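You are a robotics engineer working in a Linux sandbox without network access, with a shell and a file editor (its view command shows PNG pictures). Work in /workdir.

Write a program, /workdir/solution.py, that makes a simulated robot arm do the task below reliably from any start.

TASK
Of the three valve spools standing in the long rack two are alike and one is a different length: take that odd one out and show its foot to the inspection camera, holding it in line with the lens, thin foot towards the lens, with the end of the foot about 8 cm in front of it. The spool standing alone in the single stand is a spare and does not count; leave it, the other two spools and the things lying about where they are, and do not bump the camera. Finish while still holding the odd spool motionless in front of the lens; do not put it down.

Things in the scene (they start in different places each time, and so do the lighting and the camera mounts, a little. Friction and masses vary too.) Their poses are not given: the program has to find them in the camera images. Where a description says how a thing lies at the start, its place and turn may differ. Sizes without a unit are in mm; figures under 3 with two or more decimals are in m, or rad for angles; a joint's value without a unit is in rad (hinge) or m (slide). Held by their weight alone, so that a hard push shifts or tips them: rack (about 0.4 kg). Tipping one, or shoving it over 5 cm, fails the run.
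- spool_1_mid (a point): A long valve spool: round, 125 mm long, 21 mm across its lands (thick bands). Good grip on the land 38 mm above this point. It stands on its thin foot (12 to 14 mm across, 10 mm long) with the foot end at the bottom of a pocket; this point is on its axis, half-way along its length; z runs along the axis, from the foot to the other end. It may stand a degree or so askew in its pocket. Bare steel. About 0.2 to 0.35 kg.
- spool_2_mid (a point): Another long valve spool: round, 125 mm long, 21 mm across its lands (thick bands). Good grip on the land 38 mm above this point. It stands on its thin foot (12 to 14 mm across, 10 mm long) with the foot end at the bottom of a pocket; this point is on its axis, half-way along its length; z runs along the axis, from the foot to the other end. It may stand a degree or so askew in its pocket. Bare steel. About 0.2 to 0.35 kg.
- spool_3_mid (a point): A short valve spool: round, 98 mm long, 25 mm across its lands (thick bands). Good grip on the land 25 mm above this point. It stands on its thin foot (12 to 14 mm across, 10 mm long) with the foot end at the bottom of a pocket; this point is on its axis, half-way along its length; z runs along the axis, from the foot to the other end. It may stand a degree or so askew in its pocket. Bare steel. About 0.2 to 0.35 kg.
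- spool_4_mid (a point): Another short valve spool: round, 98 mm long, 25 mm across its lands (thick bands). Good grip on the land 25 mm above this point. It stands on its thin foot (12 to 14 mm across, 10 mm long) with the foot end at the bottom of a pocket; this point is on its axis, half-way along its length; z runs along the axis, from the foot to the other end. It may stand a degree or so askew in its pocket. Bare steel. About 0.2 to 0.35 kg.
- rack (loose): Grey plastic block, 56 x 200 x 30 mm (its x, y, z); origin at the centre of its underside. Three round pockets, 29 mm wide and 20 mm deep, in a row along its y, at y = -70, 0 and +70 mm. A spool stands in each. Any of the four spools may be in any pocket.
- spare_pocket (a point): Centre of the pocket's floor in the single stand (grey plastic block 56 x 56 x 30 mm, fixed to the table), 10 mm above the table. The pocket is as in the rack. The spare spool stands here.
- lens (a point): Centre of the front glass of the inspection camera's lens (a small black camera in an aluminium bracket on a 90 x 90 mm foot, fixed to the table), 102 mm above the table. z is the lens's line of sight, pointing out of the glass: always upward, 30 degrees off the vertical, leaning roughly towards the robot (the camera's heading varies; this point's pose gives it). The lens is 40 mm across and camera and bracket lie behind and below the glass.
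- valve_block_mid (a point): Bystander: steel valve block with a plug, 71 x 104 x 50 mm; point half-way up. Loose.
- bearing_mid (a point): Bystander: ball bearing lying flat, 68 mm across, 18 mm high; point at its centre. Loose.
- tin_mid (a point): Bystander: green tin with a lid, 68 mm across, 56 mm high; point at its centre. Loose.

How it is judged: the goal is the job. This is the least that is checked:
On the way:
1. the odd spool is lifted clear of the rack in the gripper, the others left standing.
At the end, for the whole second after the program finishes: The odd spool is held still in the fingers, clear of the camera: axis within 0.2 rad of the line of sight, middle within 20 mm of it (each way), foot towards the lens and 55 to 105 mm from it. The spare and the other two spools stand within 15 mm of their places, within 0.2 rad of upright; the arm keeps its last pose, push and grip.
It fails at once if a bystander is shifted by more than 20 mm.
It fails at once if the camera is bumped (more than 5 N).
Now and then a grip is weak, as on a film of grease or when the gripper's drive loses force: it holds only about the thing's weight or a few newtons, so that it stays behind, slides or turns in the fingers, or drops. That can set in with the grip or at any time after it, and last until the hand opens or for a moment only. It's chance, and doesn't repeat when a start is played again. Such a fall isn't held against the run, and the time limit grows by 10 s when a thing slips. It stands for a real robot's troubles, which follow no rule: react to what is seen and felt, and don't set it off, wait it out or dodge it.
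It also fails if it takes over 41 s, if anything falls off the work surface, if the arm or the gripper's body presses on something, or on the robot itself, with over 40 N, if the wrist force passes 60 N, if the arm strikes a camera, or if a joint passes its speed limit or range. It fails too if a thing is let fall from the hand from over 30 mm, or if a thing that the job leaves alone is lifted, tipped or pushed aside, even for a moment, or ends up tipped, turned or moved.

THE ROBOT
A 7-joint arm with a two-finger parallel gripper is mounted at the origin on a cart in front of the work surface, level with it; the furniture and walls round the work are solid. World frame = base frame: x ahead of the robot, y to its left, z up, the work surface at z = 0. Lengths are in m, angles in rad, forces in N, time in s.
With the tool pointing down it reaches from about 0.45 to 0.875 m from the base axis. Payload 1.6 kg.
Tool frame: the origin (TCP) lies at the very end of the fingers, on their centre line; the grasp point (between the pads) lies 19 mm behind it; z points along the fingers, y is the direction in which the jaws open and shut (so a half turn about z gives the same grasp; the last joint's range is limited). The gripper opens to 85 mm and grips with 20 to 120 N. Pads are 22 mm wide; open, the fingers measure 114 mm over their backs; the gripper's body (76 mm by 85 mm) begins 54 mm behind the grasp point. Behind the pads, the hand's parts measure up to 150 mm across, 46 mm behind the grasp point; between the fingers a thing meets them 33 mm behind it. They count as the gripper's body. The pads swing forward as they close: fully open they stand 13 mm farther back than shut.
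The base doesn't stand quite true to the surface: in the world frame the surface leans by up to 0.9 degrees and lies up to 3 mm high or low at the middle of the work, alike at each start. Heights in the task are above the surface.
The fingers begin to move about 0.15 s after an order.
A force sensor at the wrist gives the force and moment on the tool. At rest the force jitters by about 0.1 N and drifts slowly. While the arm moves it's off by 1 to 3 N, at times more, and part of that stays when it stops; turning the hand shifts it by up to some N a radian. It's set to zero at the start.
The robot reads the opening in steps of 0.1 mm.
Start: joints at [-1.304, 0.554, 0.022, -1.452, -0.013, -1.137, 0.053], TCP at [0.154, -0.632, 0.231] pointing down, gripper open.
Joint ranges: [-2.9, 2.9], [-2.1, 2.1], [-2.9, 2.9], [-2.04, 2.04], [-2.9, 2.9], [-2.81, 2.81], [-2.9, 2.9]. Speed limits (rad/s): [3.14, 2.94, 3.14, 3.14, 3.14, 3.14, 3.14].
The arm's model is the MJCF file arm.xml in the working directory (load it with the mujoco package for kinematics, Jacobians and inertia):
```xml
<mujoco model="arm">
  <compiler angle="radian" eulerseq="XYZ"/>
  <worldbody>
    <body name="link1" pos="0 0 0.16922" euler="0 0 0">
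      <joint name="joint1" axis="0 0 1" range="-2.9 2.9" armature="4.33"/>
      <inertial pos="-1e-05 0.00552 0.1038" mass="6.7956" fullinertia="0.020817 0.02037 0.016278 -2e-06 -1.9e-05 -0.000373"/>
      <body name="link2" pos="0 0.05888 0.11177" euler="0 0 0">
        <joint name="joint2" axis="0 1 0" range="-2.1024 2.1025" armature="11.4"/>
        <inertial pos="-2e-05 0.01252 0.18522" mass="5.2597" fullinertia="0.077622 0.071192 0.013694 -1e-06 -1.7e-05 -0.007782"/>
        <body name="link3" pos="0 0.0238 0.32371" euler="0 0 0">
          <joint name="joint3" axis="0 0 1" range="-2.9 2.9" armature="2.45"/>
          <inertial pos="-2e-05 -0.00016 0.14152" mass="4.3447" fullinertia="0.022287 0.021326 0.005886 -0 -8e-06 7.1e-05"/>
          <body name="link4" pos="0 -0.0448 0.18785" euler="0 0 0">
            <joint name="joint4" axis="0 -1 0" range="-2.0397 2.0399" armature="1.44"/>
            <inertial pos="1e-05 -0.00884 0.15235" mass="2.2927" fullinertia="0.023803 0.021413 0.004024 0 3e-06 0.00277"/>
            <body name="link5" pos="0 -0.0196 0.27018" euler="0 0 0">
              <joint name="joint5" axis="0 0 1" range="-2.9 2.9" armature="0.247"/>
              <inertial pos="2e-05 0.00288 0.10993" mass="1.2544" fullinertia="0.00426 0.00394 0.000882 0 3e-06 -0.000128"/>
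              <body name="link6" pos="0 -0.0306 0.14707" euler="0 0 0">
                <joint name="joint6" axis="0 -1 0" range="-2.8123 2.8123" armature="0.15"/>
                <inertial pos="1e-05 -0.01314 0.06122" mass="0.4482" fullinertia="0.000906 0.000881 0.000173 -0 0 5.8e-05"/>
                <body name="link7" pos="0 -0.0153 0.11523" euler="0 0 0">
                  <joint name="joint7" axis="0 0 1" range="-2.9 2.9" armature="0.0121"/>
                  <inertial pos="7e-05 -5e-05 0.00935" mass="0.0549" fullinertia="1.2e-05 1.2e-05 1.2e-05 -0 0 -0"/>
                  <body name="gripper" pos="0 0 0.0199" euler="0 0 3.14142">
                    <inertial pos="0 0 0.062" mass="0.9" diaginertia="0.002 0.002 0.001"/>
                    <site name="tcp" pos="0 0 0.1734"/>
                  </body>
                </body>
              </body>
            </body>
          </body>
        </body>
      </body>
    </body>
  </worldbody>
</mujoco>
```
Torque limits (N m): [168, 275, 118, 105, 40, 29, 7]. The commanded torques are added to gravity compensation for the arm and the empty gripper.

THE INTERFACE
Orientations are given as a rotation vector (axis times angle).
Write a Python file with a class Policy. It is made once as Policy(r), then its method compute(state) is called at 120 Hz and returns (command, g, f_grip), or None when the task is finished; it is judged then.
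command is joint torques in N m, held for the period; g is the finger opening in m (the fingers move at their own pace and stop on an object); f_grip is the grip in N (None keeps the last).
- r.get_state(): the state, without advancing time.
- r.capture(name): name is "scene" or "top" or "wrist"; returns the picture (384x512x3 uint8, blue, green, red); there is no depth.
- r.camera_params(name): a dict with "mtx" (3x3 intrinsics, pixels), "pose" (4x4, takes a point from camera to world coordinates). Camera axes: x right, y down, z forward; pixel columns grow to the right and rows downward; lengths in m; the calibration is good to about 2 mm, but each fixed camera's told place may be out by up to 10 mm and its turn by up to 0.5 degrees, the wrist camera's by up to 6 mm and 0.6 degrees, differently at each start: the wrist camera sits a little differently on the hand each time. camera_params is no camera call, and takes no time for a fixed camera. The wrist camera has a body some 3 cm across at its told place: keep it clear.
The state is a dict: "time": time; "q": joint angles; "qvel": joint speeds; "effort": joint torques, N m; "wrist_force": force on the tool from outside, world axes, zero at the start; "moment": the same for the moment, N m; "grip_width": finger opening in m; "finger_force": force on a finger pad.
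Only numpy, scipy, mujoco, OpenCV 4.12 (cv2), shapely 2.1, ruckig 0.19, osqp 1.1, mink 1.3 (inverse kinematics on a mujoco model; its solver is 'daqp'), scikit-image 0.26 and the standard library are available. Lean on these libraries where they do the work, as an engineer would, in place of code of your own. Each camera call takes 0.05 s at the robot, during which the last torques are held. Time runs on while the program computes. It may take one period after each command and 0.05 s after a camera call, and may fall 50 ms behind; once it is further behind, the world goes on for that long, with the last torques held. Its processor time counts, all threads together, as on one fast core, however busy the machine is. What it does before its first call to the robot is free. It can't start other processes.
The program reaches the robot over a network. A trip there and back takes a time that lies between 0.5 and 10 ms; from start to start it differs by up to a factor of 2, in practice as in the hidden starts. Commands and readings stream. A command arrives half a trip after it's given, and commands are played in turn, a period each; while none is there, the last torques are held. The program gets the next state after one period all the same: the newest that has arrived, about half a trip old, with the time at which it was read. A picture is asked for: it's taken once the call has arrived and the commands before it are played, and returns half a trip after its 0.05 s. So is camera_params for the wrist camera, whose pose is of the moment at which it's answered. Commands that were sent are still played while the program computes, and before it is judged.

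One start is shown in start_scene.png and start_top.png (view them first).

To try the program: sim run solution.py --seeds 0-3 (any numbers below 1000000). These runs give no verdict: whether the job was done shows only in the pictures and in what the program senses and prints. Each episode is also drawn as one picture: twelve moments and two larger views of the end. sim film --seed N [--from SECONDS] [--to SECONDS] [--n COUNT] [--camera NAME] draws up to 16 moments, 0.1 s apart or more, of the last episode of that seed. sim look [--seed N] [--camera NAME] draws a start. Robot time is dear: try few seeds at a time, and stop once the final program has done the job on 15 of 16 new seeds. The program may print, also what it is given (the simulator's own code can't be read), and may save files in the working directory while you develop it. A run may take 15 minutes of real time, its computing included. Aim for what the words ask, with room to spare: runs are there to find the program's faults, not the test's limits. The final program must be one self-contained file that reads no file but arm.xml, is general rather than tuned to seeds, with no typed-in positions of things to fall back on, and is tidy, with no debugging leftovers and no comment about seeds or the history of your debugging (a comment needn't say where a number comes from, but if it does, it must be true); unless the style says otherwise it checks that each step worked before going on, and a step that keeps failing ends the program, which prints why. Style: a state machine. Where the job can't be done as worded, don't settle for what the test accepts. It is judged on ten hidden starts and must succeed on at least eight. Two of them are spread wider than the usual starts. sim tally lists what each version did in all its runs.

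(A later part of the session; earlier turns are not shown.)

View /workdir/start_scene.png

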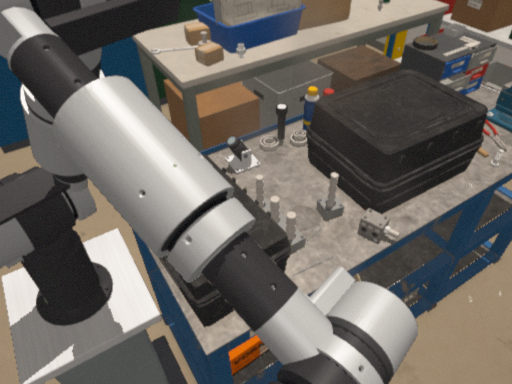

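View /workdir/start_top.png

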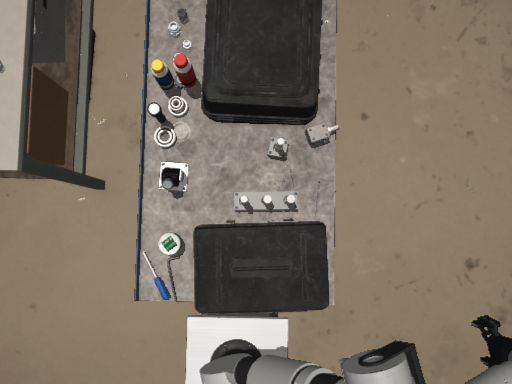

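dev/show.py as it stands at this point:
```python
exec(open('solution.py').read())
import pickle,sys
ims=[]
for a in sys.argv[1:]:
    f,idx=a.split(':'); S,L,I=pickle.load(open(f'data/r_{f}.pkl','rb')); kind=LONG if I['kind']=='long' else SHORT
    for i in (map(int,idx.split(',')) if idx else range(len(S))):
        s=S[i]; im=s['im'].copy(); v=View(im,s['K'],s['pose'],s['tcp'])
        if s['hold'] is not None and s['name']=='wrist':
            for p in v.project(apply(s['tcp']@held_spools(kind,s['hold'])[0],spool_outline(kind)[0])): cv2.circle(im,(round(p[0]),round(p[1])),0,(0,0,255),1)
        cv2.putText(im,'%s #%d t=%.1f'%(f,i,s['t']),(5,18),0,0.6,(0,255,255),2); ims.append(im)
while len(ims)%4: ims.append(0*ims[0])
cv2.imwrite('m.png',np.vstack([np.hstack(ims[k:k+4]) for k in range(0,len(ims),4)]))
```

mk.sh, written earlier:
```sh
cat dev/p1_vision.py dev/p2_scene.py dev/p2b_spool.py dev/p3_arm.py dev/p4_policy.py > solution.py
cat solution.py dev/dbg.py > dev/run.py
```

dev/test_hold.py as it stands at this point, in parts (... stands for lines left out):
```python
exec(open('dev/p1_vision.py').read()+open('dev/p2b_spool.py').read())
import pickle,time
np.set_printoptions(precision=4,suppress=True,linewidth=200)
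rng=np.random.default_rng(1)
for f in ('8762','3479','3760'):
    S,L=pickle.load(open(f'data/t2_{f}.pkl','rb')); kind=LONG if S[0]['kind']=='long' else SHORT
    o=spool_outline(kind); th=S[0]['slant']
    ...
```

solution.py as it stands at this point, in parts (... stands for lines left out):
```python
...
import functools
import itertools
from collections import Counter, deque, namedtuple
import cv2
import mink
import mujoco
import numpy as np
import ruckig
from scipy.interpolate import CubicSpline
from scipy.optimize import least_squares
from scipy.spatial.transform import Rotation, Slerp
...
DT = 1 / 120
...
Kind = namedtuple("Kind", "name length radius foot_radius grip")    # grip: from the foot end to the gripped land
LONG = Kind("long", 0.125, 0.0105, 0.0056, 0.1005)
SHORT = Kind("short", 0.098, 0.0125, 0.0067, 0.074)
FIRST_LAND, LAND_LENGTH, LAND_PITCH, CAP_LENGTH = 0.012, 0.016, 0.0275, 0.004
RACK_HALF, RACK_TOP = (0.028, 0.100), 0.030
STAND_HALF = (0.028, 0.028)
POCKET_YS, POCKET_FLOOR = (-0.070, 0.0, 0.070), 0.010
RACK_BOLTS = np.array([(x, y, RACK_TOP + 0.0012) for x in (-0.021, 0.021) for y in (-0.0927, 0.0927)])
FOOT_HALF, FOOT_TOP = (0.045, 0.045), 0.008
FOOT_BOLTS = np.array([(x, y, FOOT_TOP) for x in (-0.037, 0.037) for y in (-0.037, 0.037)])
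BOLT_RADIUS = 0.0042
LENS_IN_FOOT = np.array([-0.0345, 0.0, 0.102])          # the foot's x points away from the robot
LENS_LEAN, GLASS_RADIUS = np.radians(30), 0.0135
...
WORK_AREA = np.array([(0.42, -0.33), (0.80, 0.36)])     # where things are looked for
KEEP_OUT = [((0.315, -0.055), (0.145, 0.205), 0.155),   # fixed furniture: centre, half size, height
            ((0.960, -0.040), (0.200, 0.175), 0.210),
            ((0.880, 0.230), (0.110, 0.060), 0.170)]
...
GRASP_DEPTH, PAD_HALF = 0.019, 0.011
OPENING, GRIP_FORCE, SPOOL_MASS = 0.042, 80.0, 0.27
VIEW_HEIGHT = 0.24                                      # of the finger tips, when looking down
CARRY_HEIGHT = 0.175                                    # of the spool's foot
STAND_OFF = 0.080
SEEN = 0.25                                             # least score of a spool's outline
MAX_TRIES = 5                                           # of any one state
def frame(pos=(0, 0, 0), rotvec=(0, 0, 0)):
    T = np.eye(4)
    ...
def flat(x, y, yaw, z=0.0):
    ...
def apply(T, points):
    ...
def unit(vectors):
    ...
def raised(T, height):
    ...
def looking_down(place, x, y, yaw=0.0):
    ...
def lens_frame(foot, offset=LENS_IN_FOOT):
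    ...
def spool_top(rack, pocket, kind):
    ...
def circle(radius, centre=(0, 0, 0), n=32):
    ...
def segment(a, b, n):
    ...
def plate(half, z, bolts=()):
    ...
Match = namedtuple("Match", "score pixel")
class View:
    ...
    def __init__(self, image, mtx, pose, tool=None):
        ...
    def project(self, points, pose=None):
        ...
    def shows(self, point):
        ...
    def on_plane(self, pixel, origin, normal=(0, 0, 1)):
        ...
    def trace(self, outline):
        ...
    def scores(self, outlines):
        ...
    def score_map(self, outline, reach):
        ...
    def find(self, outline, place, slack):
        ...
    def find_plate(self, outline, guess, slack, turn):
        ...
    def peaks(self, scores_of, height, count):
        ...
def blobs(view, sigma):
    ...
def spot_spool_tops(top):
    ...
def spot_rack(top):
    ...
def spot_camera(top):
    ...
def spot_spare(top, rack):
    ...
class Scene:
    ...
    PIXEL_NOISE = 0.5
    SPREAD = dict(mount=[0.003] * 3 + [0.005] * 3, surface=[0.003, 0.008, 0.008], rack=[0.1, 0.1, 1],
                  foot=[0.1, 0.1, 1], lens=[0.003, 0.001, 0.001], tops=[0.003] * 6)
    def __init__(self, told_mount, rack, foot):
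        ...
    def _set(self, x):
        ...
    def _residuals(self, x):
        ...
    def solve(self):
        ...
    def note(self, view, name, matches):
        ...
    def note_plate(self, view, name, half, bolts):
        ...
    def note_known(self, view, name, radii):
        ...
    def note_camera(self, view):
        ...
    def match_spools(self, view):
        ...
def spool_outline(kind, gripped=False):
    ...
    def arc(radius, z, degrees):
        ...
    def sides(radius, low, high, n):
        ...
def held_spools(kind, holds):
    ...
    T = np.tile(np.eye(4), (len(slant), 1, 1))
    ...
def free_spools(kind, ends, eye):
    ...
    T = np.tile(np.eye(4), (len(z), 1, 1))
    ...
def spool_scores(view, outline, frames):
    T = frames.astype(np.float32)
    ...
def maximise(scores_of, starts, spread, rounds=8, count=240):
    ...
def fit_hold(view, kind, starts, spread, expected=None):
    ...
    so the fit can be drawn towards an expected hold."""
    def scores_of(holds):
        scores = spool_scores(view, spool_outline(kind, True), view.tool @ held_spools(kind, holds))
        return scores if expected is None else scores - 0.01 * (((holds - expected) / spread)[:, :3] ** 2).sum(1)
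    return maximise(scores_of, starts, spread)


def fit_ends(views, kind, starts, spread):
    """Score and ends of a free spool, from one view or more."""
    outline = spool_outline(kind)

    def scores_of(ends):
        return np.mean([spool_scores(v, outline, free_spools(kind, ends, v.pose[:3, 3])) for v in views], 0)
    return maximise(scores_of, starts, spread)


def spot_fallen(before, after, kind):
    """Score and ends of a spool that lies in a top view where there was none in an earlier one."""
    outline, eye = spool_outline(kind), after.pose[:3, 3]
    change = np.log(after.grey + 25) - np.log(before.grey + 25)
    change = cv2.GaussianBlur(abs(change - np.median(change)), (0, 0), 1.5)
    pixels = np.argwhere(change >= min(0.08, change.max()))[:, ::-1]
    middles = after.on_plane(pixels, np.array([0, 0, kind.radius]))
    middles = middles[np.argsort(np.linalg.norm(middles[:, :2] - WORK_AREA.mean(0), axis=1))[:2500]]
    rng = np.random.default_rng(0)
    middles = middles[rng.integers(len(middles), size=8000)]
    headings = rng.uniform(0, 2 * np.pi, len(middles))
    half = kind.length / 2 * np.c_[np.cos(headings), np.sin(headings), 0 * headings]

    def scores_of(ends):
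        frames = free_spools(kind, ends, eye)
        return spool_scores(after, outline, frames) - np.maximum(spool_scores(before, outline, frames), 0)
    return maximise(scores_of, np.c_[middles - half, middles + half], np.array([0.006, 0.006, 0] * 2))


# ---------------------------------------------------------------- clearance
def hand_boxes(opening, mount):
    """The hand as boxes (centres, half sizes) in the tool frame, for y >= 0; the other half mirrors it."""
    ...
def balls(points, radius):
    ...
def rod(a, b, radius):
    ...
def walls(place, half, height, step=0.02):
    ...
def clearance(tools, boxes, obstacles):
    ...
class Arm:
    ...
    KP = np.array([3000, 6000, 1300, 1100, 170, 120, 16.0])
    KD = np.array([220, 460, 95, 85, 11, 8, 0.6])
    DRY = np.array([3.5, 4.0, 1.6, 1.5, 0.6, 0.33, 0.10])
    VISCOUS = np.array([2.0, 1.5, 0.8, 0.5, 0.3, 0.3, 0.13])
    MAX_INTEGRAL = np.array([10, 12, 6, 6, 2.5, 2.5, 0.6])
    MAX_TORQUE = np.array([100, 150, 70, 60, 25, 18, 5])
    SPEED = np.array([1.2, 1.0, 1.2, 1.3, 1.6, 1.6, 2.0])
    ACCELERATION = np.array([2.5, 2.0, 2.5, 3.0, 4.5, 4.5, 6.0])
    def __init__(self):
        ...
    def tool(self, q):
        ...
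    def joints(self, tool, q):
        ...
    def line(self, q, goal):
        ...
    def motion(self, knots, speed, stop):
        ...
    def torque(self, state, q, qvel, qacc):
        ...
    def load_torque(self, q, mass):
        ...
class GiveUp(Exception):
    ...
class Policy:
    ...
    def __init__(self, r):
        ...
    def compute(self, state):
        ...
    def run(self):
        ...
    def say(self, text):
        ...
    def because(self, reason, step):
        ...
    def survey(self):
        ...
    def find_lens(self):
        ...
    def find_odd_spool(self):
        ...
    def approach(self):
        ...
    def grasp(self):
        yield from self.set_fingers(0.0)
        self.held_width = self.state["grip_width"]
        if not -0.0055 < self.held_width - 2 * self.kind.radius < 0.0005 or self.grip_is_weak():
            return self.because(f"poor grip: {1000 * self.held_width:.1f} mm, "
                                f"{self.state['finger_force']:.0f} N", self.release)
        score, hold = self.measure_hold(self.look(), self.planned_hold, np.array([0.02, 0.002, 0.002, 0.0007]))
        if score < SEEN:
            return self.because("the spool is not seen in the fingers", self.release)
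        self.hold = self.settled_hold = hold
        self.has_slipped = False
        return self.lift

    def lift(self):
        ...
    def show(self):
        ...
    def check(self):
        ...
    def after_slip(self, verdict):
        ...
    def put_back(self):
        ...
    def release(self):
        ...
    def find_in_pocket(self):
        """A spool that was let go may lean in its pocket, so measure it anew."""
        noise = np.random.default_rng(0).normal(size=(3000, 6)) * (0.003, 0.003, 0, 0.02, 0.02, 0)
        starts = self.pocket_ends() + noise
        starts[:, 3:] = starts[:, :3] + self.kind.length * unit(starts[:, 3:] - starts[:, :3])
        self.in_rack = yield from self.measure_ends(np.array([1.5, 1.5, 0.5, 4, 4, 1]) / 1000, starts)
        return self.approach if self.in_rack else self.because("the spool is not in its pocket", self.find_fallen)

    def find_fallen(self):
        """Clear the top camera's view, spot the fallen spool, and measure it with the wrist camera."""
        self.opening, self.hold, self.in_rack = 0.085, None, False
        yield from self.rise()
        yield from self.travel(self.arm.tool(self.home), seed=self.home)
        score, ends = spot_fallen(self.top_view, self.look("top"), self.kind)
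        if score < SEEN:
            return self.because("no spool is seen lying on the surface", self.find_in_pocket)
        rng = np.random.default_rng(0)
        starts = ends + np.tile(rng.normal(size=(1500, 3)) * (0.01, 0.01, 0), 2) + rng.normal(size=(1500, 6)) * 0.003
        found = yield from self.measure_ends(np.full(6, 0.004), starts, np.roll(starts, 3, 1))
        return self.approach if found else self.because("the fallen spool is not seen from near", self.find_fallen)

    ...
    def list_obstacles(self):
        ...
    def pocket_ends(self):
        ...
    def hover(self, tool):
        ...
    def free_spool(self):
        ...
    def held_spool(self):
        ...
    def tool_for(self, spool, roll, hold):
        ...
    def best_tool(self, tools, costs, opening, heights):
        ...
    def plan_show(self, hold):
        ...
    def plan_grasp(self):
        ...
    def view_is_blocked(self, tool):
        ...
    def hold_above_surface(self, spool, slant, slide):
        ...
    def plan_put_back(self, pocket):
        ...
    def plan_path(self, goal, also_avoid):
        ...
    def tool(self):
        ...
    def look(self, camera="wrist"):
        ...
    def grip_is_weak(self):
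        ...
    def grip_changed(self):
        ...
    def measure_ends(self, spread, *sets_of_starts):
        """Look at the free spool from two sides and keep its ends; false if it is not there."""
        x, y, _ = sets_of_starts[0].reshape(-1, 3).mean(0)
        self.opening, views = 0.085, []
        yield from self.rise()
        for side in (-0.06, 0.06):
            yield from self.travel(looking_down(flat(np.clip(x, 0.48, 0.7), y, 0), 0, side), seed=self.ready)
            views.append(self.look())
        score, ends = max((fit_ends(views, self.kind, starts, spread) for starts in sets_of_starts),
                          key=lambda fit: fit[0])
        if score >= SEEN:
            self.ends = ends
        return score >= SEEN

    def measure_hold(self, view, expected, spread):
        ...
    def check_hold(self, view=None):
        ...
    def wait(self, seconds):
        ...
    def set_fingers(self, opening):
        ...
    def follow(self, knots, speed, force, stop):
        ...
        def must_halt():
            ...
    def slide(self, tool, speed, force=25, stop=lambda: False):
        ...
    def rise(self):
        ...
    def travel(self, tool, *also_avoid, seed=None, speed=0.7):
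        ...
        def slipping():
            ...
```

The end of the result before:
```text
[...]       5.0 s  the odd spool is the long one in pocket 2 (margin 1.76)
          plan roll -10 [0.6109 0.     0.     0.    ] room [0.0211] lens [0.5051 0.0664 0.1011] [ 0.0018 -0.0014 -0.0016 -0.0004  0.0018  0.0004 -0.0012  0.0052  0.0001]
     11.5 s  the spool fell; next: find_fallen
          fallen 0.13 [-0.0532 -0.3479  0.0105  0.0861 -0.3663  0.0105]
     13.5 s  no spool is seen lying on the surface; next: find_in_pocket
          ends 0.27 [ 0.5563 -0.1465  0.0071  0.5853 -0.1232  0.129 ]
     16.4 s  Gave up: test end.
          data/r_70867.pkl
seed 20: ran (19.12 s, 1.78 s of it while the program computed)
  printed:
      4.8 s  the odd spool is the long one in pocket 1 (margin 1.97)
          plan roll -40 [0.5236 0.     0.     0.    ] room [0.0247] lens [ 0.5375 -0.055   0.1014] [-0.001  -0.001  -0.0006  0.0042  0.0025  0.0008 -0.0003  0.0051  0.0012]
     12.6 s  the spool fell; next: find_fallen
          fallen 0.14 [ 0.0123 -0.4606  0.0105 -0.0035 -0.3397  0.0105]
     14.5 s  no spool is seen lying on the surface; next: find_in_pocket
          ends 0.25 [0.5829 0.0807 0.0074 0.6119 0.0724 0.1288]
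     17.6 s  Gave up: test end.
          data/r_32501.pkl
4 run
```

```bash
cd /workdir; python - <<'E'
import pickle,numpy as np,cv2
rows=[]
for f in (42561,752,70867,32501):
    S,L,I=pickle.load(open(f'data/r_{f}.pkl','rb'))
    a,b=S[0]['im'],S[-3]['im']
    d=np.clip(cv2.absdiff(a,b).astype(int)*4,0,255).astype(np.uint8)
    z=lambda im:cv2.resize(im[80:272,120:376],None,fx=2,fy=2,interpolation=cv2.INTER_CUBIC)
    rows.append(np.hstack([z(b),d,S[-2]['im'],S[-1]['im']]))
cv2.imwrite('m.png',np.vstack(rows))
E
```

View /workdir/m.png

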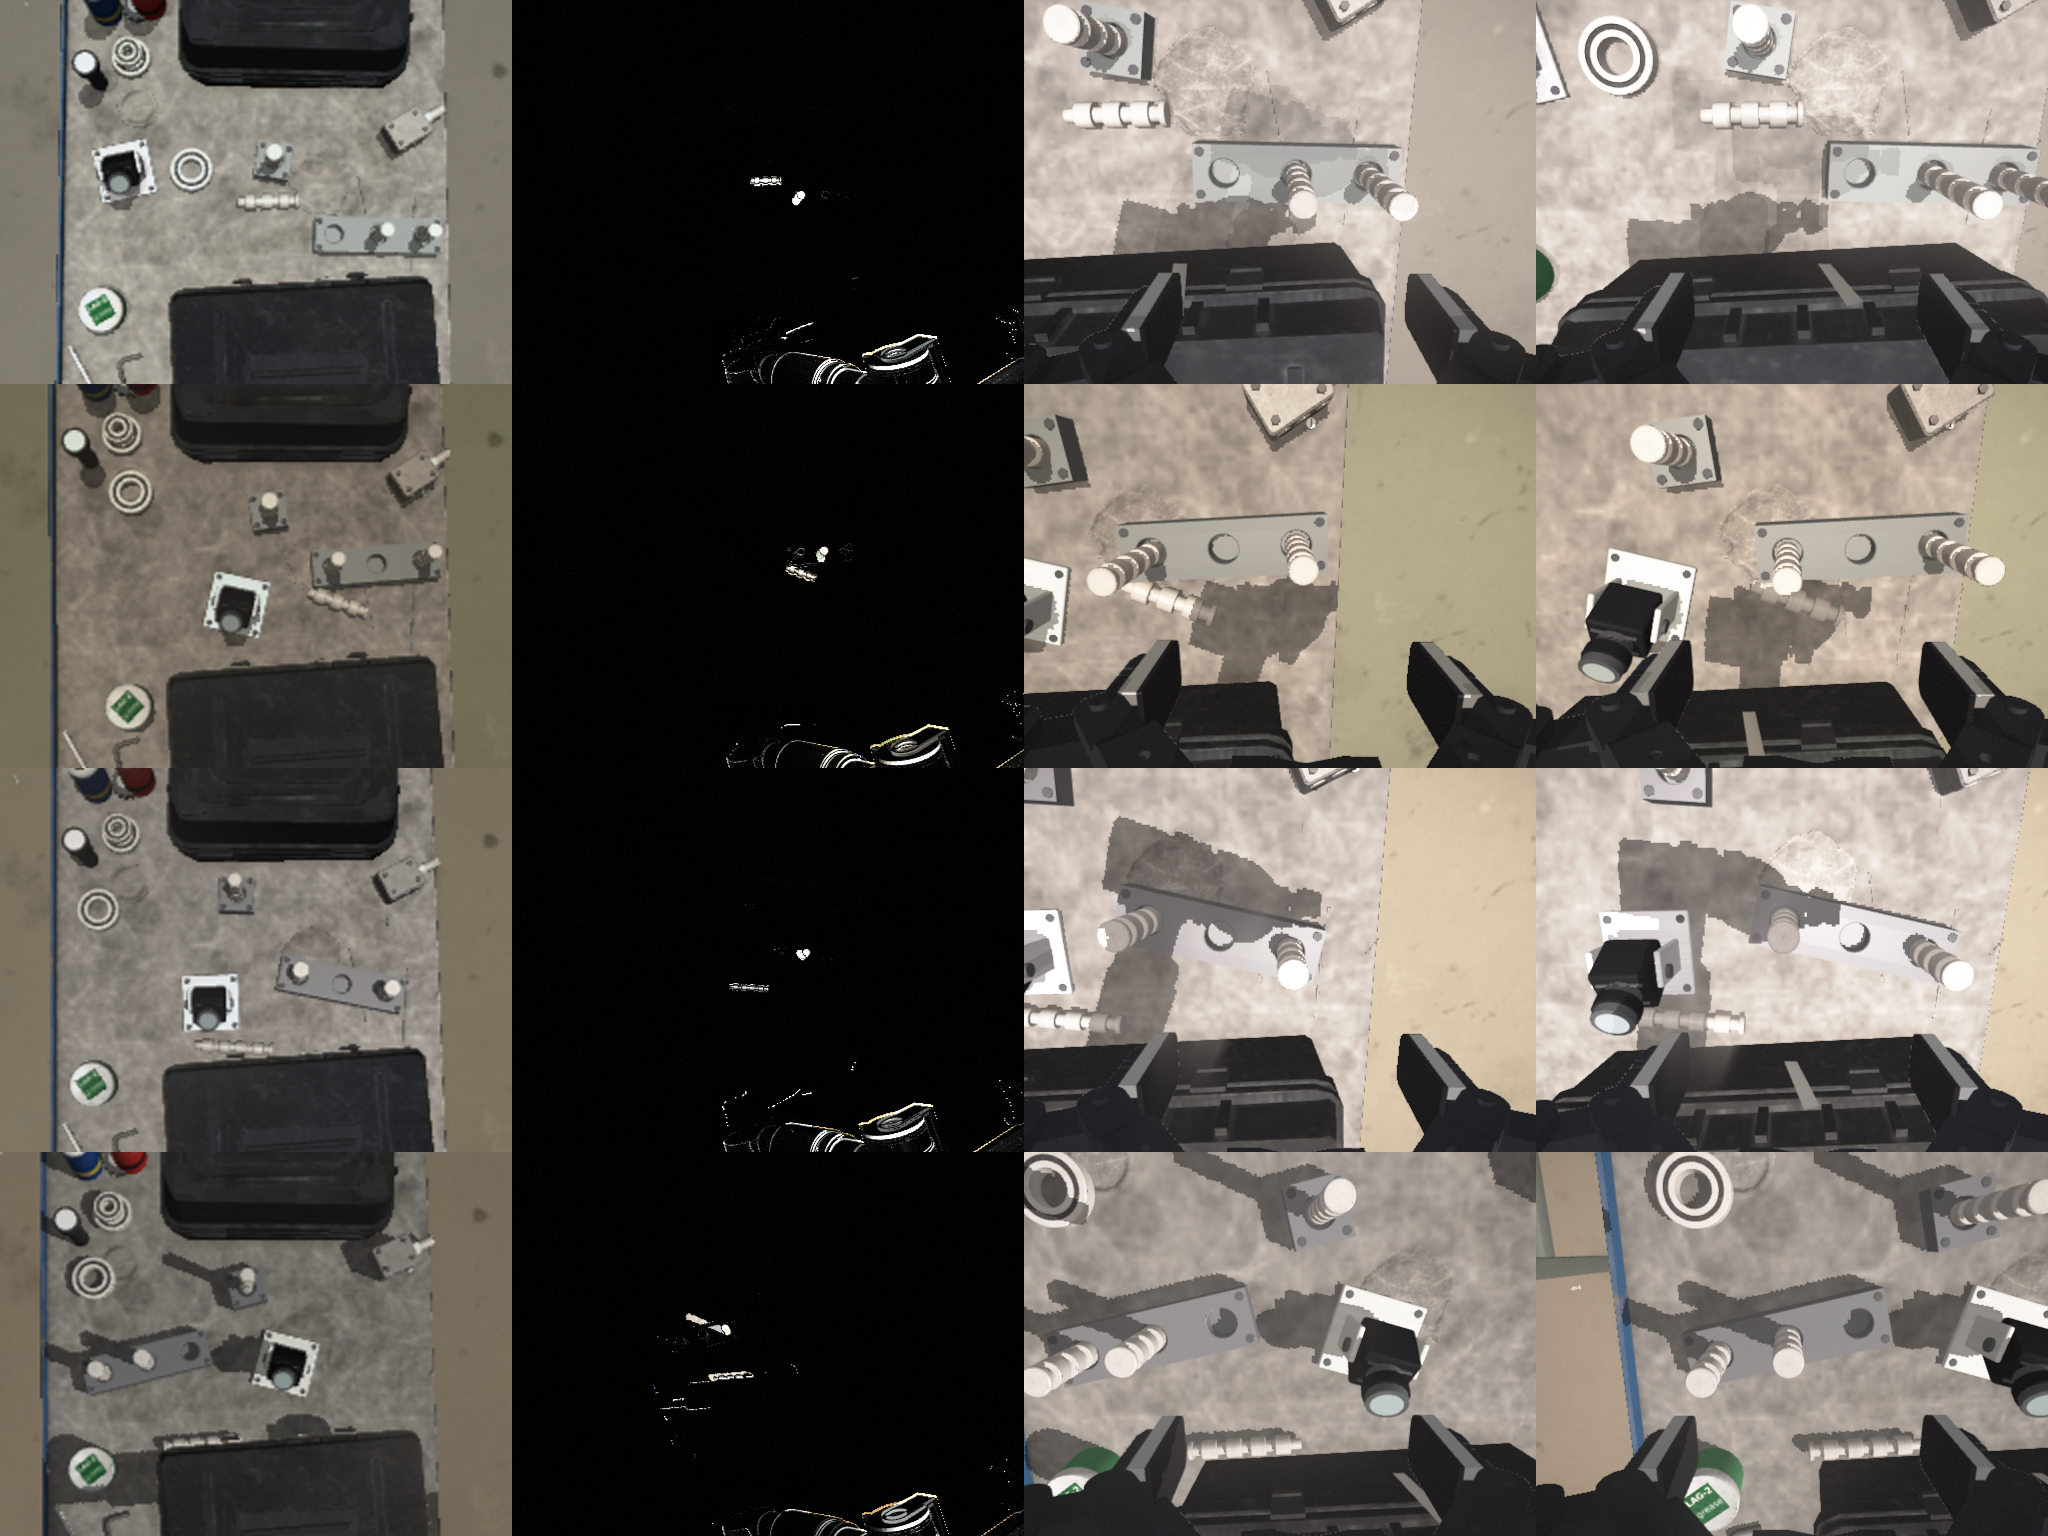

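```bash
cd /workdir; python - <<'E'
s=open('dev/p2b_spool.py').read()
s=s[:s.index('def fit_ends')]+'''def fit_ends(views, kind, starts, spread):
    """Ends of a free spool that fit several views, and their score, which leans on the worst view."""
    def scores_of(ends):
        scores = [spool_scores(v, spool_outline(kind), free_spools(kind, ends, v.pose[:3, 3])) for v in views]
        return 0.6 * np.min(scores, 0) + 0.4 * np.mean(scores, 0)
    return maximise(scores_of, starts, spread)


def spot_fallen(before, after, kind):
    """Ends (in either order) of the spool-shaped patch that is new in a top view, and how well it is filled."""
    change = cv2.GaussianBlur(cv2.absdiff(after.image, before.image).max(2).astype(np.float32), (0, 0), 1)
    busy_before, busy_after = (cv2.GaussianBlur(np.linalg.norm(v.edges, axis=2), (0, 0), 4) for v in (before, after))
    new = np.clip((change - 4) / 8, 0, 1) * (busy_after > busy_before)       # not what has gone, nor its shadow
    origin = np.array([0, 0, kind.radius])
    best = (0.0, None)
    for heading in np.arange(0, np.pi, np.pi / 24):
        half = kind.length / 2 * np.array([np.cos(heading), np.sin(heading), 0])
        middle = origin + np.append(WORK_AREA.mean(0), 0)
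        step = np.round(after.project(middle + half) - after.project(middle)).astype(int)
        bar = cv2.line(np.zeros((61, 61), np.float32), tuple(30 - step), tuple(30 + step), 1, 4)
        filled = cv2.filter2D(new, -1, bar / bar.sum())
        (u, v), = after.peaks(filled + 1e-6 * change, kind.radius, 1)
        middle = after.on_plane((u, v), origin)
        best = max(best, (filled[v, u], np.append(middle - half, middle + half)), key=lambda b: b[0])
    return best
'''
open('dev/p2b_spool.py','w').write(s)
s=open('dev/p4_policy.py').read()
s=s.replace('''        if score < SEEN:
            return self.because("no spool is seen''','''        if score < 0.35:
            return self.because("no spool is seen''')
open('dev/p4_policy.py','w').write(s)
E
sh dev/mk.sh
cat > dev/test_fall.py <<'E'
exec(open('solution.py').read())
import pickle,time
np.set_printoptions(precision=4,suppress=True,linewidth=200)
rows=[]
for f in (42561,752,70867,32501):
    S,L,I=pickle.load(open(f'data/r_{f}.pkl','rb')); kind=LONG if I['kind']=='long' else SHORT
    V=[View(s['im'],s['K'],s['pose'],s['tcp']) for s in S]
    t=time.time(); sc,ends=spot_fallen(V[0],V[-3],kind); print(f,sc,ends,time.time()-t)
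    rng=np.random.default_rng(0)
    starts = ends + np.tile(rng.normal(size=(1500, 3)) * (0.01, 0.01, 0), 2) + rng.normal(size=(1500, 6)) * 0.003
    t=time.time();R=[fit_ends(V[-2:],kind,st,np.full(6,.004)) for st in (starts,np.roll(starts,3,1))]; print(R,time.time()-t)
    e=max(R,key=lambda r:r[0])[1]
    st=S[0]['pocket']+rng.normal(size=(3000, 6)) * (0.003, 0.003, 0, 0.02, 0.02, 0); print('pocket',fit_ends(V[-2:],kind,st,np.array([1.5, 1.5, 0.5, 4, 4, 1]) / 1000))
    r=[]
    for v in V[-2:]:
        im=v.image.copy()
        for p in v.project(apply(free_spools(kind,e,v.pose[:3,3])[0],spool_outline(kind)[0])): cv2.circle(im,(round(p[0]),round(p[1])),0,(0,0,255),1)
        r.append(im)
    rows.append(np.hstack(r))
cv2.imwrite('m.png',np.vstack([np.hstack(rows[:2]),np.hstack(rows[2:])]))
E
python dev/test_fall.py
```

View /workdir/m.png

```text
42561 0.98536444 [ 0.5715 -0.0678  0.0125  0.5715  0.0302  0.0125] 0.22709250450134277
[(np.float32(0.2614623), array([ 0.5827, -0.0639,  0.0086,  0.5812,  0.0438,  0.0105])), (np.float32(0.43310916), array([ 0.581 ,  0.0293,  0.0056,  0.5827, -0.0547,  0.0089]))] 0.15276622772216797
pocket (np.float32(0.23409265), array([ 0.5231, -0.1243,  0.0061,  0.5452, -0.1017,  0.1046]))
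752 0.97000635 [ 0.522  -0.1684  0.0125  0.5473 -0.0737  0.0125] 0.22130751609802246
[(np.float32(0.18465829), array([ 0.531 , -0.1647,  0.0033,  0.5635, -0.0813,  0.0079])), (np.float32(0.23234639), array([ 0.5666, -0.0756,  0.0082,  0.5273, -0.1758,  0.0061]))] 0.15308356285095215
pocket (np.float32(0.20592974), array([ 0.5987, -0.1793,  0.0048,  0.6191, -0.1988,  0.1008]))
70867 0.971489 [ 0.4675 -0.0209  0.0105  0.4838  0.1031  0.0105] 0.2173779010772705
[(np.float32(0.19600385), array([ 0.4607, -0.031 ,  0.0069,  0.4715,  0.1005,  0.0042])), (np.float32(0.32512954), array([ 0.4718,  0.1012,  0.0048,  0.4623, -0.038 ,  0.0103]))] 0.17559075355529785
pocket (np.float32(0.19152707), array([ 0.5558, -0.1493,  0.0076,  0.5862, -0.1221,  0.1329]))
32501 0.98132664 [0.4496 0.0013 0.0105 0.4496 0.1263 0.0105] 0.2167356014251709
[(np.float32(0.39146137), array([0.4511, 0.0097, 0.0092, 0.442 , 0.1278, 0.0076])), (np.float32(0.22433323), array([0.446 , 0.134 , 0.0165, 0.4501, 0.001 , 0.0059]))] 0.17911052703857422
pocket (np.float32(0.13538994), array([0.5908, 0.0797, 0.0082, 0.6149, 0.1086, 0.1327]))
```

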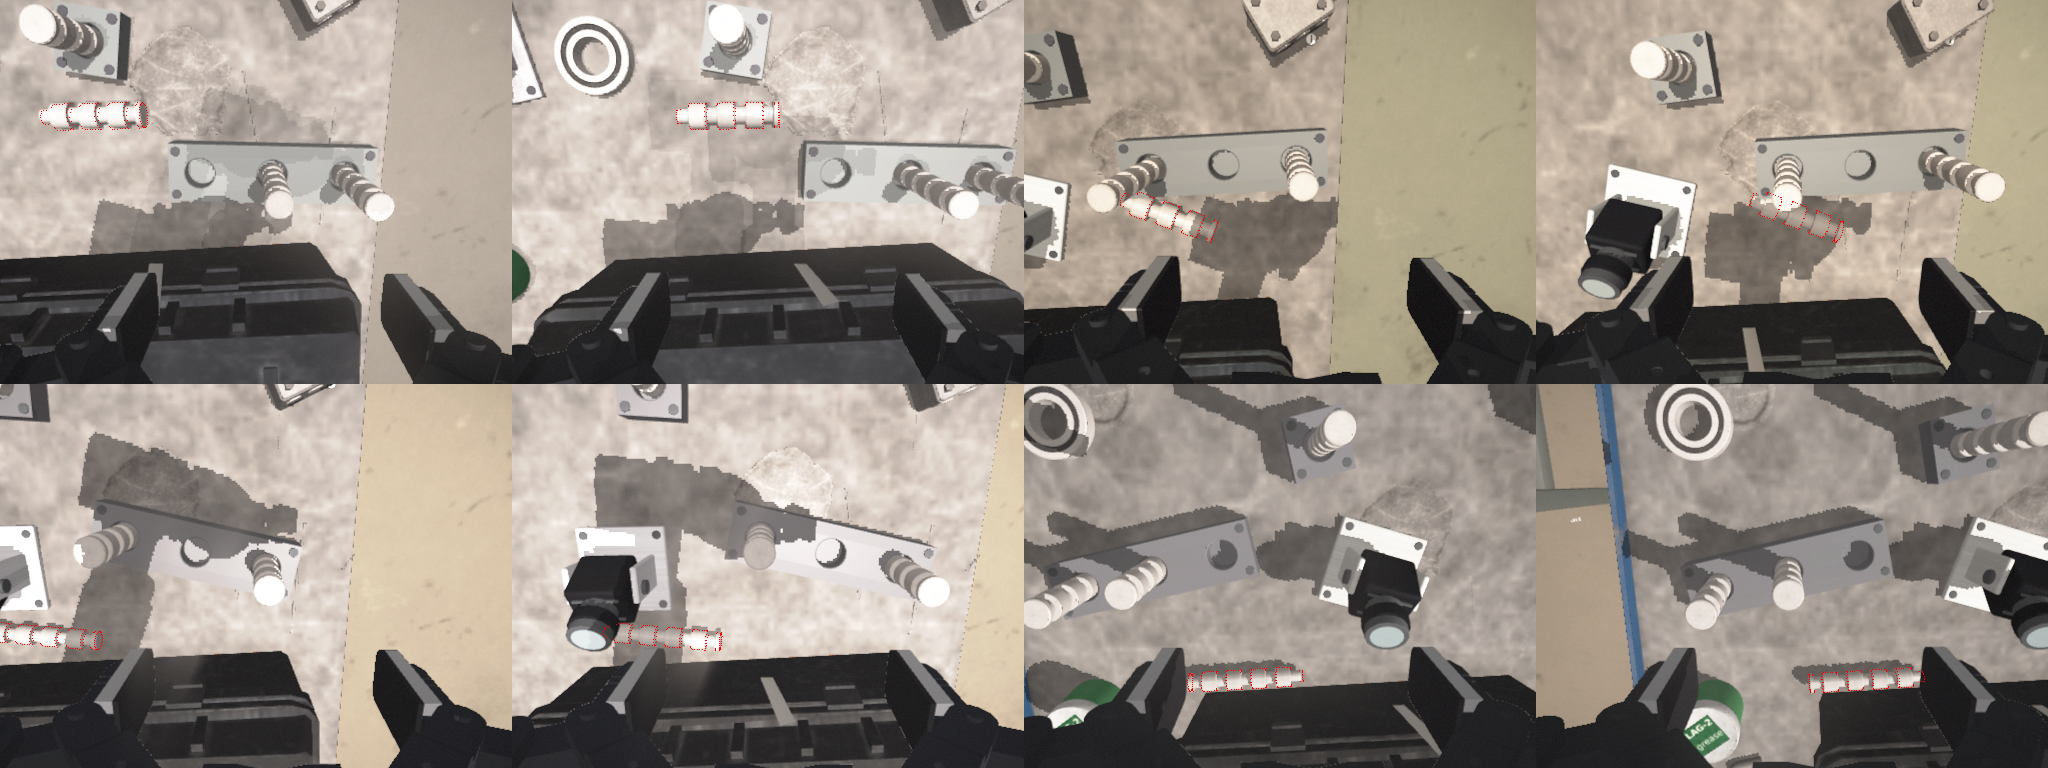

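```bash
cd /workdir; python - <<'E'
s=open('dev/p4_policy.py').read()
s=s.replace('''        if score >= SEEN:
            self.ends = ends
        return score >= SEEN
''','''        self.ends = apply(free_spools(self.kind, ends, self.tool()[:3, 3])[0], [(0, 0, 0), (0, 0, self.kind.length)]).ravel()
        return score
''').replace('keep its ends; false if it is not there.','keep its ends; returns the score of the fit.')
s=s.replace('''        self.in_rack = yield from self.measure_ends(np.array([1.5, 1.5, 0.5, 4, 4, 1]) / 1000, starts)
''','''        score = yield from self.measure_ends(np.array([1.5, 1.5, 0.5, 4, 4, 1]) / 1000, starts)
        self.in_rack = score > 1.1 * SEEN
''')
s=s.replace('''        found = yield from self.measure_ends(np.full(6, 0.004), starts, np.roll(starts, 3, 1))
        return self.approach if found else self.because("the fallen spool is not seen from near", self.find_fallen)
''','''        score = yield from self.measure_ends(np.full(6, 0.004), starts, np.roll(starts, 3, 1))
        if score < 0.8 * SEEN:
            return self.because("the fallen spool is not seen from near", self.find_fallen)
        ends = apply(np.linalg.inv(self.scene.surface), self.ends.reshape(2, 3))
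        if ends[:, 2].max() < self.kind.radius + 0.006:         # it lies flat, not propped up
            ends[:, 2] = self.kind.radius
        self.ends = apply(self.scene.surface, ends).ravel()
        return self.approach
''')
open('dev/p4_policy.py','w').write(s)
E
sh dev/mk.sh
cat > dev/test_id.py <<'E'
exec(open('solution.py').read())
import pickle,glob
np.set_printoptions(precision=2,suppress=True,linewidth=200)
for f in sorted(glob.glob('data/r_*')):
    S,L,I=pickle.load(open(f,'rb'))
    V=[View(s['im'],s['K'],s['pose'],s['tcp']) for s in S[:4]]
    _,rack=spot_rack(V[0]);_,foot=spot_camera(V[0])
    sc=Scene(np.linalg.inv(V[1].tool)@V[1].pose,rack,foot); sc.note_camera(V[1])
    M=[sc.match_spools(v) for v in V[2:]]; sc.solve()
    W=[];C=[]
    for i,kind in itertools.product(range(3),(LONG,SHORT)):
        ends = apply(spool_top(sc.rack, i, kind), [(0, 0, -kind.length), (0, 0, 0)]).ravel()
        W.append(fit_ends(V[2:], kind, ends, np.array([1, 1, 0, 1.5, 1.5, 0]) / 1000)[0]); C.append(sum(m[i,kind].score for m in M))
    W=np.reshape(W,(3,2));C=np.reshape(C,(3,2)); print(f,I['kind'],3*(W[:,0]-W[:,1]),C[:,0]-C[:,1],W.max(1))
E
python dev/test_id.py
cat > dev/force_drop.py <<'E'
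_D=Policy
class Policy(_D):
    t0=None
    def compute(s,st):
        o=super().compute(st)
        if s.tries['show']==1 and s.t0 is None: s.t0=st['time']
        if o and s.t0 and 0.5<st['time']-s.t0<0.62: return o[0],0.03,o[2]
        return o
E
cat dev/run.py dev/force_drop.py > dev/run_drop.py; sim run dev/run_drop.py --seeds 16,18,21,22 | grep -v drawn
```

```text
data/r_2187.pkl long [-0.76 -0.64  0.42] [-1.21 -1.1   0.42] [0.48 0.44 0.43]
data/r_29983.pkl short [ 0.57 -0.46  0.45] [ 1.04 -1.4   1.28] [0.45 0.42 0.42]
data/r_32501.pkl long [ 0.59 -0.64 -0.86] [ 1.37 -1.33 -1.46] [0.47 0.48 0.56]
data/r_35444.pkl short [ 0.51  0.5  -0.48] [ 1.03  0.49 -0.93] [0.4  0.41 0.38]
data/r_36150.pkl short [ 0.63 -0.5   0.43] [ 1.12 -0.79  0.72] [0.48 0.46 0.46]
data/r_40359.pkl short [ 0.57  0.31 -0.41] [ 1.07  0.44 -1.08] [0.46 0.42 0.46]
data/r_42561.pkl short [ 0.47  0.31 -0.44] [ 1.01  0.31 -1.48] [0.43 0.38 0.41]
data/r_51276.pkl short [ 0.61 -0.64  0.46] [ 1.03 -1.48  0.67] [0.47 0.49 0.43]
data/r_58514.pkl long [-0.64  0.35 -0.42] [-0.85  0.03 -0.41] [0.46 0.39 0.46]
data/r_628.pkl long [ 0.61 -0.5  -0.32] [ 0.58 -0.32 -0.56] [0.48 0.43 0.42]
data/r_6527.pkl long [-0.78 -0.66  0.51] [-1.2  -1.34  0.49] [0.51 0.48 0.49]
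data/r_69189.pkl long [ 0.69 -0.5  -0.49] [ 0.9  -1.28 -0.91] [0.51 0.43 0.45]
data/r_70867.pkl long [-0.75  0.63 -0.49] [-1.34  0.62 -1.34] [0.5  0.48 0.48]
data/r_74157.pkl long [ 0.66 -0.52 -0.76] [ 1.22 -0.99 -1.27] [0.47 0.44 0.5 ]
data/r_752.pkl short [ 0.66 -0.57  0.38] [ 1.05 -0.76  0.62] [0.51 0.47 0.44]
data/r_97337.pkl long [ 0.69 -0.59 -0.55] [ 0.72 -1.24 -0.71] [0.56 0.54 0.53]
data/r_98554.pkl long [ 0.66 -0.62 -0.45] [ 1.16 -1.5  -1.38] [0.49 0.47 0.45]
seed 16: stopped at 41.00 s: out of time (41.0 s, 2.31 s of it while the program computed)
  peaks (forces smoothed over 0.04 s; joint_speed as a share of its limit): {'wrist_N': 9.79, 'joint_speed': 0.61}
  printed:
      5.5 s  the odd spool is the short one in pocket 3 (margin 0.61)
          plan roll 30 [0.3491 0.     0.     0.    ] room [0.0203] lens [0.5996 0.2122 0.103 ] [-0.0002 -0.0036 -0.0013  0.0039 -0.0003 -0.     -0.0002  0.006  -0.    ]
          9.2 hold 0.45 [ 0.3264 -0.0006  0.0005 -0.0004] w 0.0222 f 78
          9.8 hold 0.50 [ 0.324  -0.0006  0.0005 -0.0004] w 0.0222 f 78
          11.0 hold 0.49 [ 0.3248 -0.0006  0.0007 -0.0004] w 0.0222 f 78
     12.0 s  the spool fell; next: find_fallen
          fallen 0.99 [0.5461 0.0259 0.0125 0.5589 0.1231 0.0125]
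          ends 0.25 [0.556  0.0356 0.0061 0.5706 0.1367 0.0138]
          ends 0.36 [0.5686 0.1248 0.0107 0.5575 0.041  0.0109]
          plan roll 0 [ 1.0472 -0.0275 -0.0125  0.    ] room [0.0218] lens [0.5996 0.2122 0.1011] [ 0.0001 -0.0042  0.0005  0.0039 -0.0015  0.0021 -0.0021  0.0061 -0.0005]
          21.5 hold 0.22 [ 1.0378 -0.0281 -0.0145 -0.0015] w 0.0210 f 78
     21.5 s  the spool is not seen in the fingers; next: release
          fallen 0.98 [0.5461 0.0259 0.0125 0.5589 0.1231 0.0125]
          ends 0.27 [0.5561 0.0368 0.0091 0.5681 0.1356 0.0128]
          ends 0.38 [0.5666 0.1291 0.01   0.5563 0.0375 0.0105]
          plan roll 0 [ 1.0472 -0.0275 -0.0125  0.    ] room [0.0221] lens [0.5996 0.2122 0.1011] [ 0.0001 -0.0042  0.0005  0.0039 -0.0015  0.0021 -0.0021  0.0061 -0.0005]
          33.4 hold 0.21 [ 1.0426 -0.0282 -0.0147 -0.0015] w 0.0208 f 78
     33.4 s  the spool is not seen in the fingers; next: release
          fallen 0.99 [0.5461 0.0259 0.0125 0.5589 0.1231 0.0125]
          ends 0.25 [0.5549 0.0381 0.0063 0.5654 0.1357 0.0127]
          ends 0.35 [0.5648 0.1352 0.01   0.5551 0.0319 0.0104]
          plan roll 0 [ 1.0472 -0.0275 -0.0125  0.    ] room [0.0223] lens [0.5996 0.2122 0.1011] [ 0.0001 -0.0042  0.0005  0.0039 -0.0015  0.0021 -0.0021  0.0061 -0.0005]
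seed 18: ran (18.61 s, 1.48 s of it while the program computed)
  peaks (forces smoothed over 0.04 s; joint_speed as a share of its limit): {'wrist_N': 6.86, 'joint_speed': 0.61}
  printed:
      5.4 s  the odd spool is the short one in pocket 1 (margin 1.26)
          plan roll -20 [0.5236 0.     0.     0.    ] room [0.0161] lens [0.4804 0.2015 0.104 ] [-0.0014 -0.0042 -0.0008  0.0019 -0.0005 -0.      0.0004  0.0068  0.0018]
          9.3 hold 0.33 [ 0.5053  0.0001 -0.0005  0.0004] w 0.0218 f 78
          10.0 hold 0.39 [ 0.5002  0.0001 -0.0006  0.0005] w 0.0218 f 78
          11.2 hold 0.38 [ 0.4983  0.0001 -0.0005  0.0005] w 0.0218 f 78
     12.3 s  the spool fell; next: find_fallen
          fallen 0.99 [ 0.6239 -0.0133  0.0125  0.6239  0.0847  0.0125]
          ends 0.23 [ 0.6209 -0.0111  0.004   0.6224  0.0774  0.0086]
          ends 0.39 [ 0.6216  0.0788  0.0048  0.6224 -0.0198  0.0081]
     17.1 s  Gave up: there is no room or reach to grasp the spool.
          data/r_52302.pkl
seed 21: ran (17.65 s, 1.6 s of it while the program computed)
  peaks (forces smoothed over 0.04 s; joint_speed as a share of its limit): {'wrist_N': 6.71, 'joint_speed': 0.61}
  printed:
      4.8 s  the odd spool is the short one in pocket 3 (margin 1.13)
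          plan roll 40 [0.5236 0.     0.     0.    ] room [0.0199] lens [ 0.5205 -0.16    0.1011] [-0.0014  0.0003 -0.0003 -0.0013 -0.0015 -0.0003 -0.0004  0.0044  0.003 ]
          8.4 hold 0.49 [ 0.4974 -0.0001  0.0001 -0.0008] w 0.0218 f 78
          9.1 hold 0.56 [ 0.4938 -0.0001  0.0001 -0.0007] w 0.0218 f 78
          10.3 hold 0.62 [ 0.4948 -0.0001  0.0002 -0.0008] w 0.0218 f 78
     11.3 s  the spool fell; next: find_fallen
          fallen 1.00 [ 0.5906 -0.1058  0.0125  0.496  -0.0804  0.0125]
          ends 0.29 [ 0.5789 -0.1163  0.0073  0.4919 -0.096   0.0073]
          ends 0.20 [ 0.489  -0.096   0.0033  0.5904 -0.1177  0.0223]
     16.1 s  Gave up: there is no room or reach to grasp the spool.
          data/r_2635.pkl
seed 22: ran (17.53 s, 1.56 s of it while the program computed)
  peaks (forces smoothed over 0.04 s; joint_speed as a share of its limit): {'wrist_N': 5.37, 'joint_speed': 0.61}
  printed:
      4.8 s  the odd spool is the short one in pocket 3 (margin 0.98)
          plan roll 30 [0.5236 0.     0.     0.    ] room [0.0207] lens [ 0.516  -0.1859  0.0994] [-0.0012 -0.0019 -0.0032  0.0006 -0.0002  0.0001 -0.0026  0.0007  0.0009]
          8.4 hold 0.37 [ 0.5011 -0.0011  0.0008 -0.    ] w 0.0222 f 78
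          9.0 hold 0.45 [ 0.4969 -0.0011  0.0009  0.0001] w 0.0222 f 78
          10.2 hold 0.48 [ 0.4955 -0.0011  0.0009 -0.    ] w 0.0222 f 78
     11.2 s  the spool fell; next: find_fallen
          fallen 0.97 [ 0.5565 -0.1191  0.0125  0.466  -0.0816  0.0125]
          ends 0.31 [ 0.5553 -0.1151  0.0066  0.4717 -0.0856  0.0081]
          ends 0.24 [ 0.4718 -0.0855  0.0073  0.5593 -0.1177  0.0026]
     16.0 s  Gave up: there is no room or reach to grasp the spool.
          data/r_22694.pkl
4 run
```

```bash
cd /workdir; python dev/show.py 52302:-2,-1 2635:-2,-1 22694:-2,-1; sim film --seed 16 --from 20.5 --to 22 --n 4 --camera wrist
```

View /workdir/m.png

```text
picture: /workdir/pics/part_1_16.png
```

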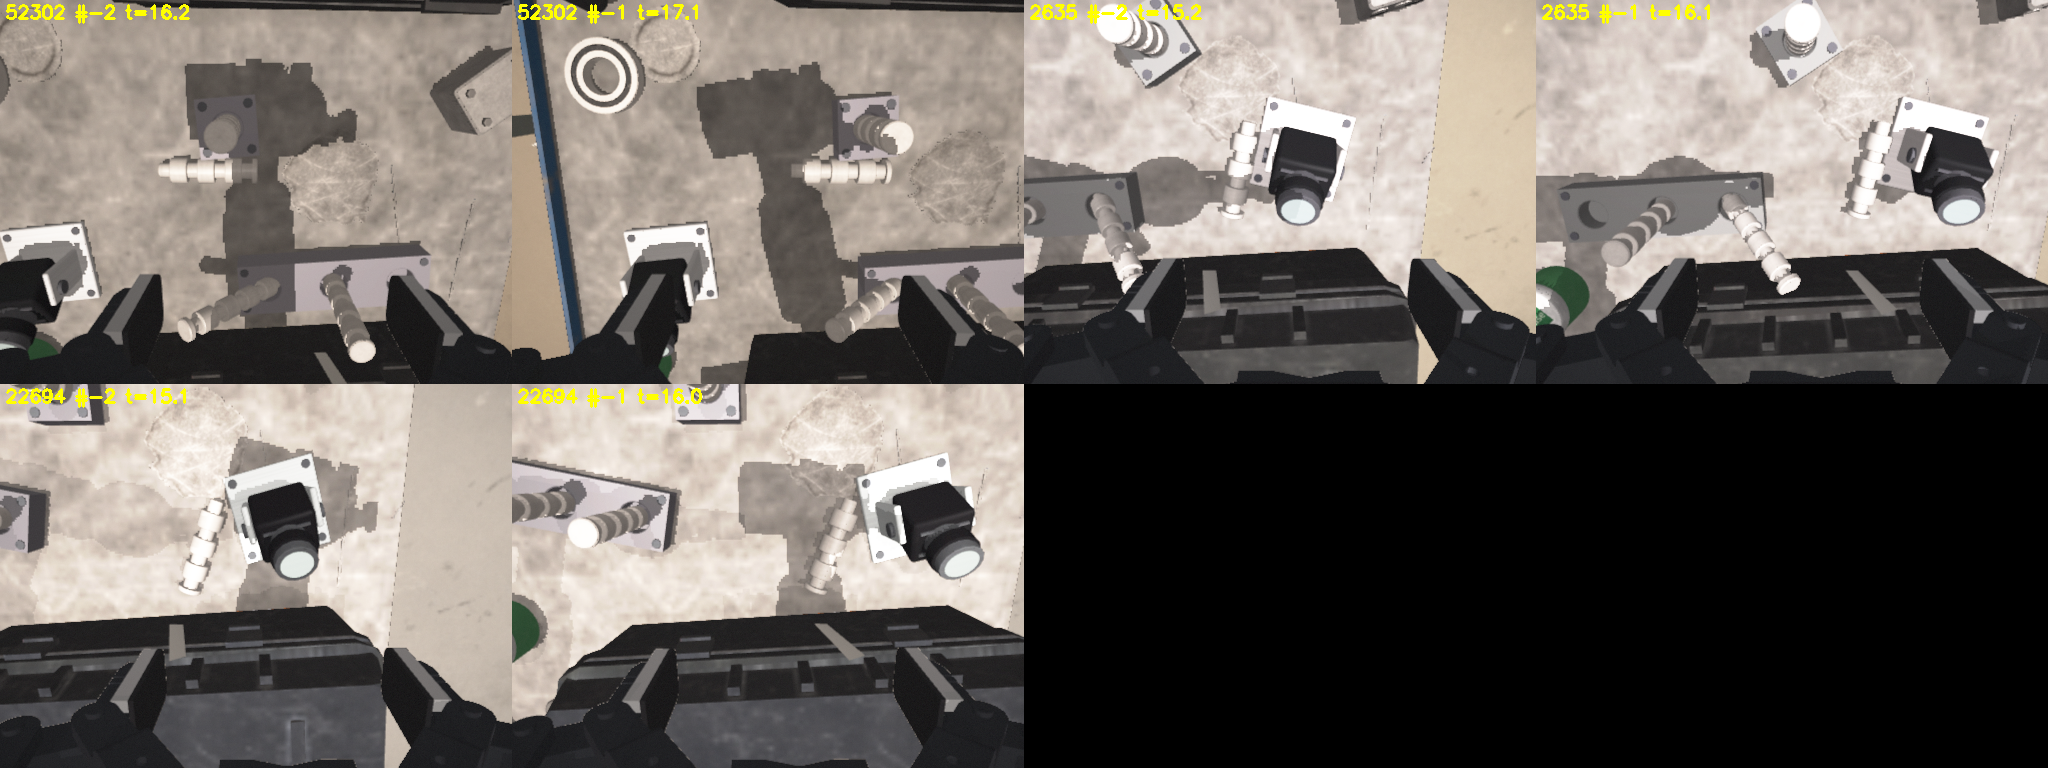

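View /workdir/pics/part_1_16.png

```bash
cd /workdir; python - <<'E'
import pickle,glob,numpy as np
for f in sorted(glob.glob('data/r_*')):
    S,L,I=pickle.load(open(f,'rb')); ff=L[:,-1]; on=ff>70
    e=np.flatnonzero(np.diff(on.astype(int))); print(f,L[e,0].round(1),ff[on].min().round(1),ff[on].max().round(1))
E
```

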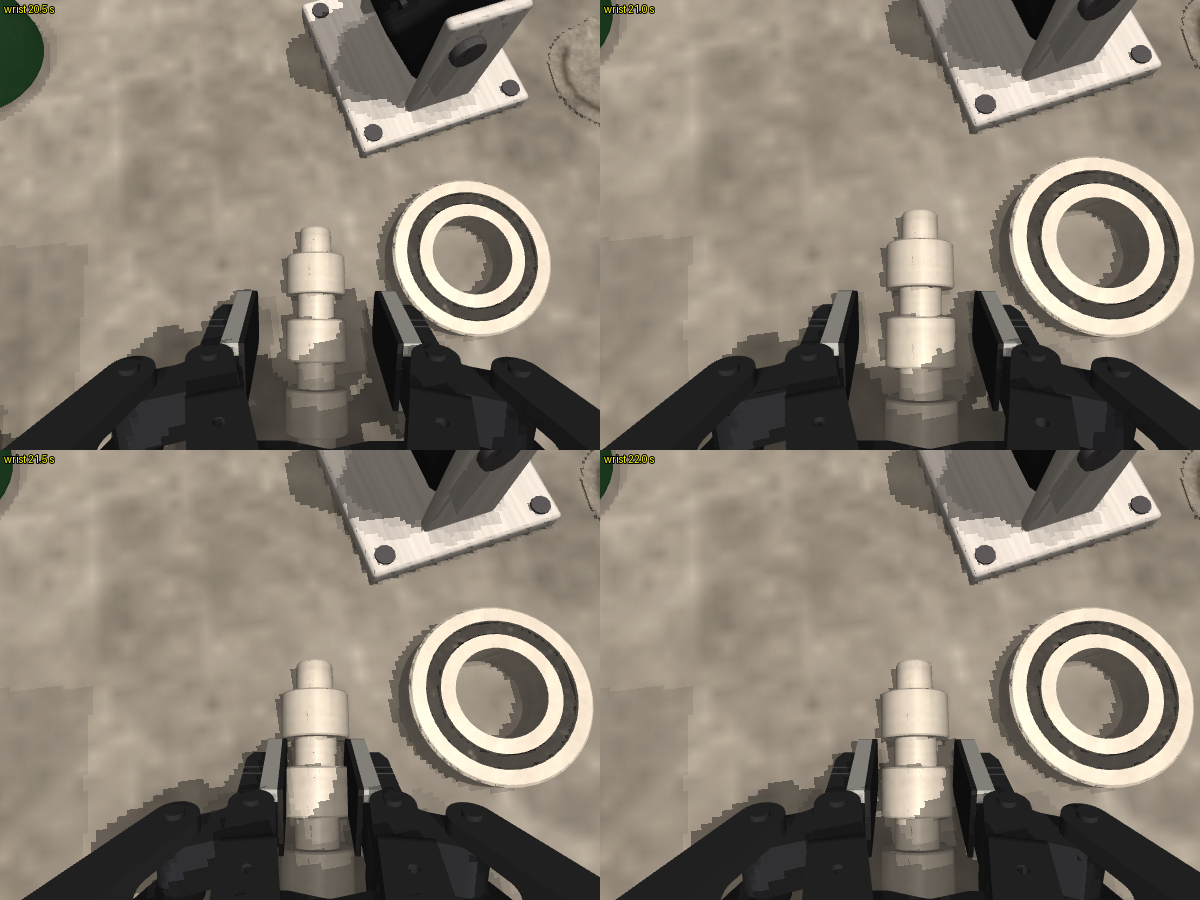

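```text
data/r_2187.pkl [9.1] 77.7 79.7
data/r_22694.pkl [ 8.2 10.9] 77.7 79.8
data/r_2635.pkl [ 8.2 11. ] 72.8 78.3
data/r_29983.pkl [ 8.7 17.  23.6] 77.9 80.0
data/r_32501.pkl [ 8.5 12. ] 73.5 77.8
data/r_35444.pkl [9.] 77.8 79.3
data/r_36150.pkl [8.6] 77.8 79.1
data/r_40359.pkl [9.1] 77.6 78.5
data/r_42561.pkl [ 9.  11.5] 77.7 79.8
data/r_51276.pkl [8.8] 77.9 78.9
data/r_52302.pkl [ 9.1 11.8] 73.9 78.1
data/r_58514.pkl [9.] 76.0 78.2
data/r_628.pkl [9.3] 75.6 78.1
data/r_6527.pkl [9.] 77.8 79.8
data/r_69189.pkl [ 8.5 17.1 23.4] 74.6 79.2
data/r_70867.pkl [ 8.4 11.1] 75.9 76.5
data/r_74157.pkl [8.4] 77.8 80.0
data/r_752.pkl [ 8.7 11.4] 72.9 78.3
data/r_97337.pkl [ 8.6 10.2 13.7 15.3 18.8 20.4 24. ] 77.8 78.7
data/r_98554.pkl [ 8.6 17.  23.2] 77.3 79.3
```

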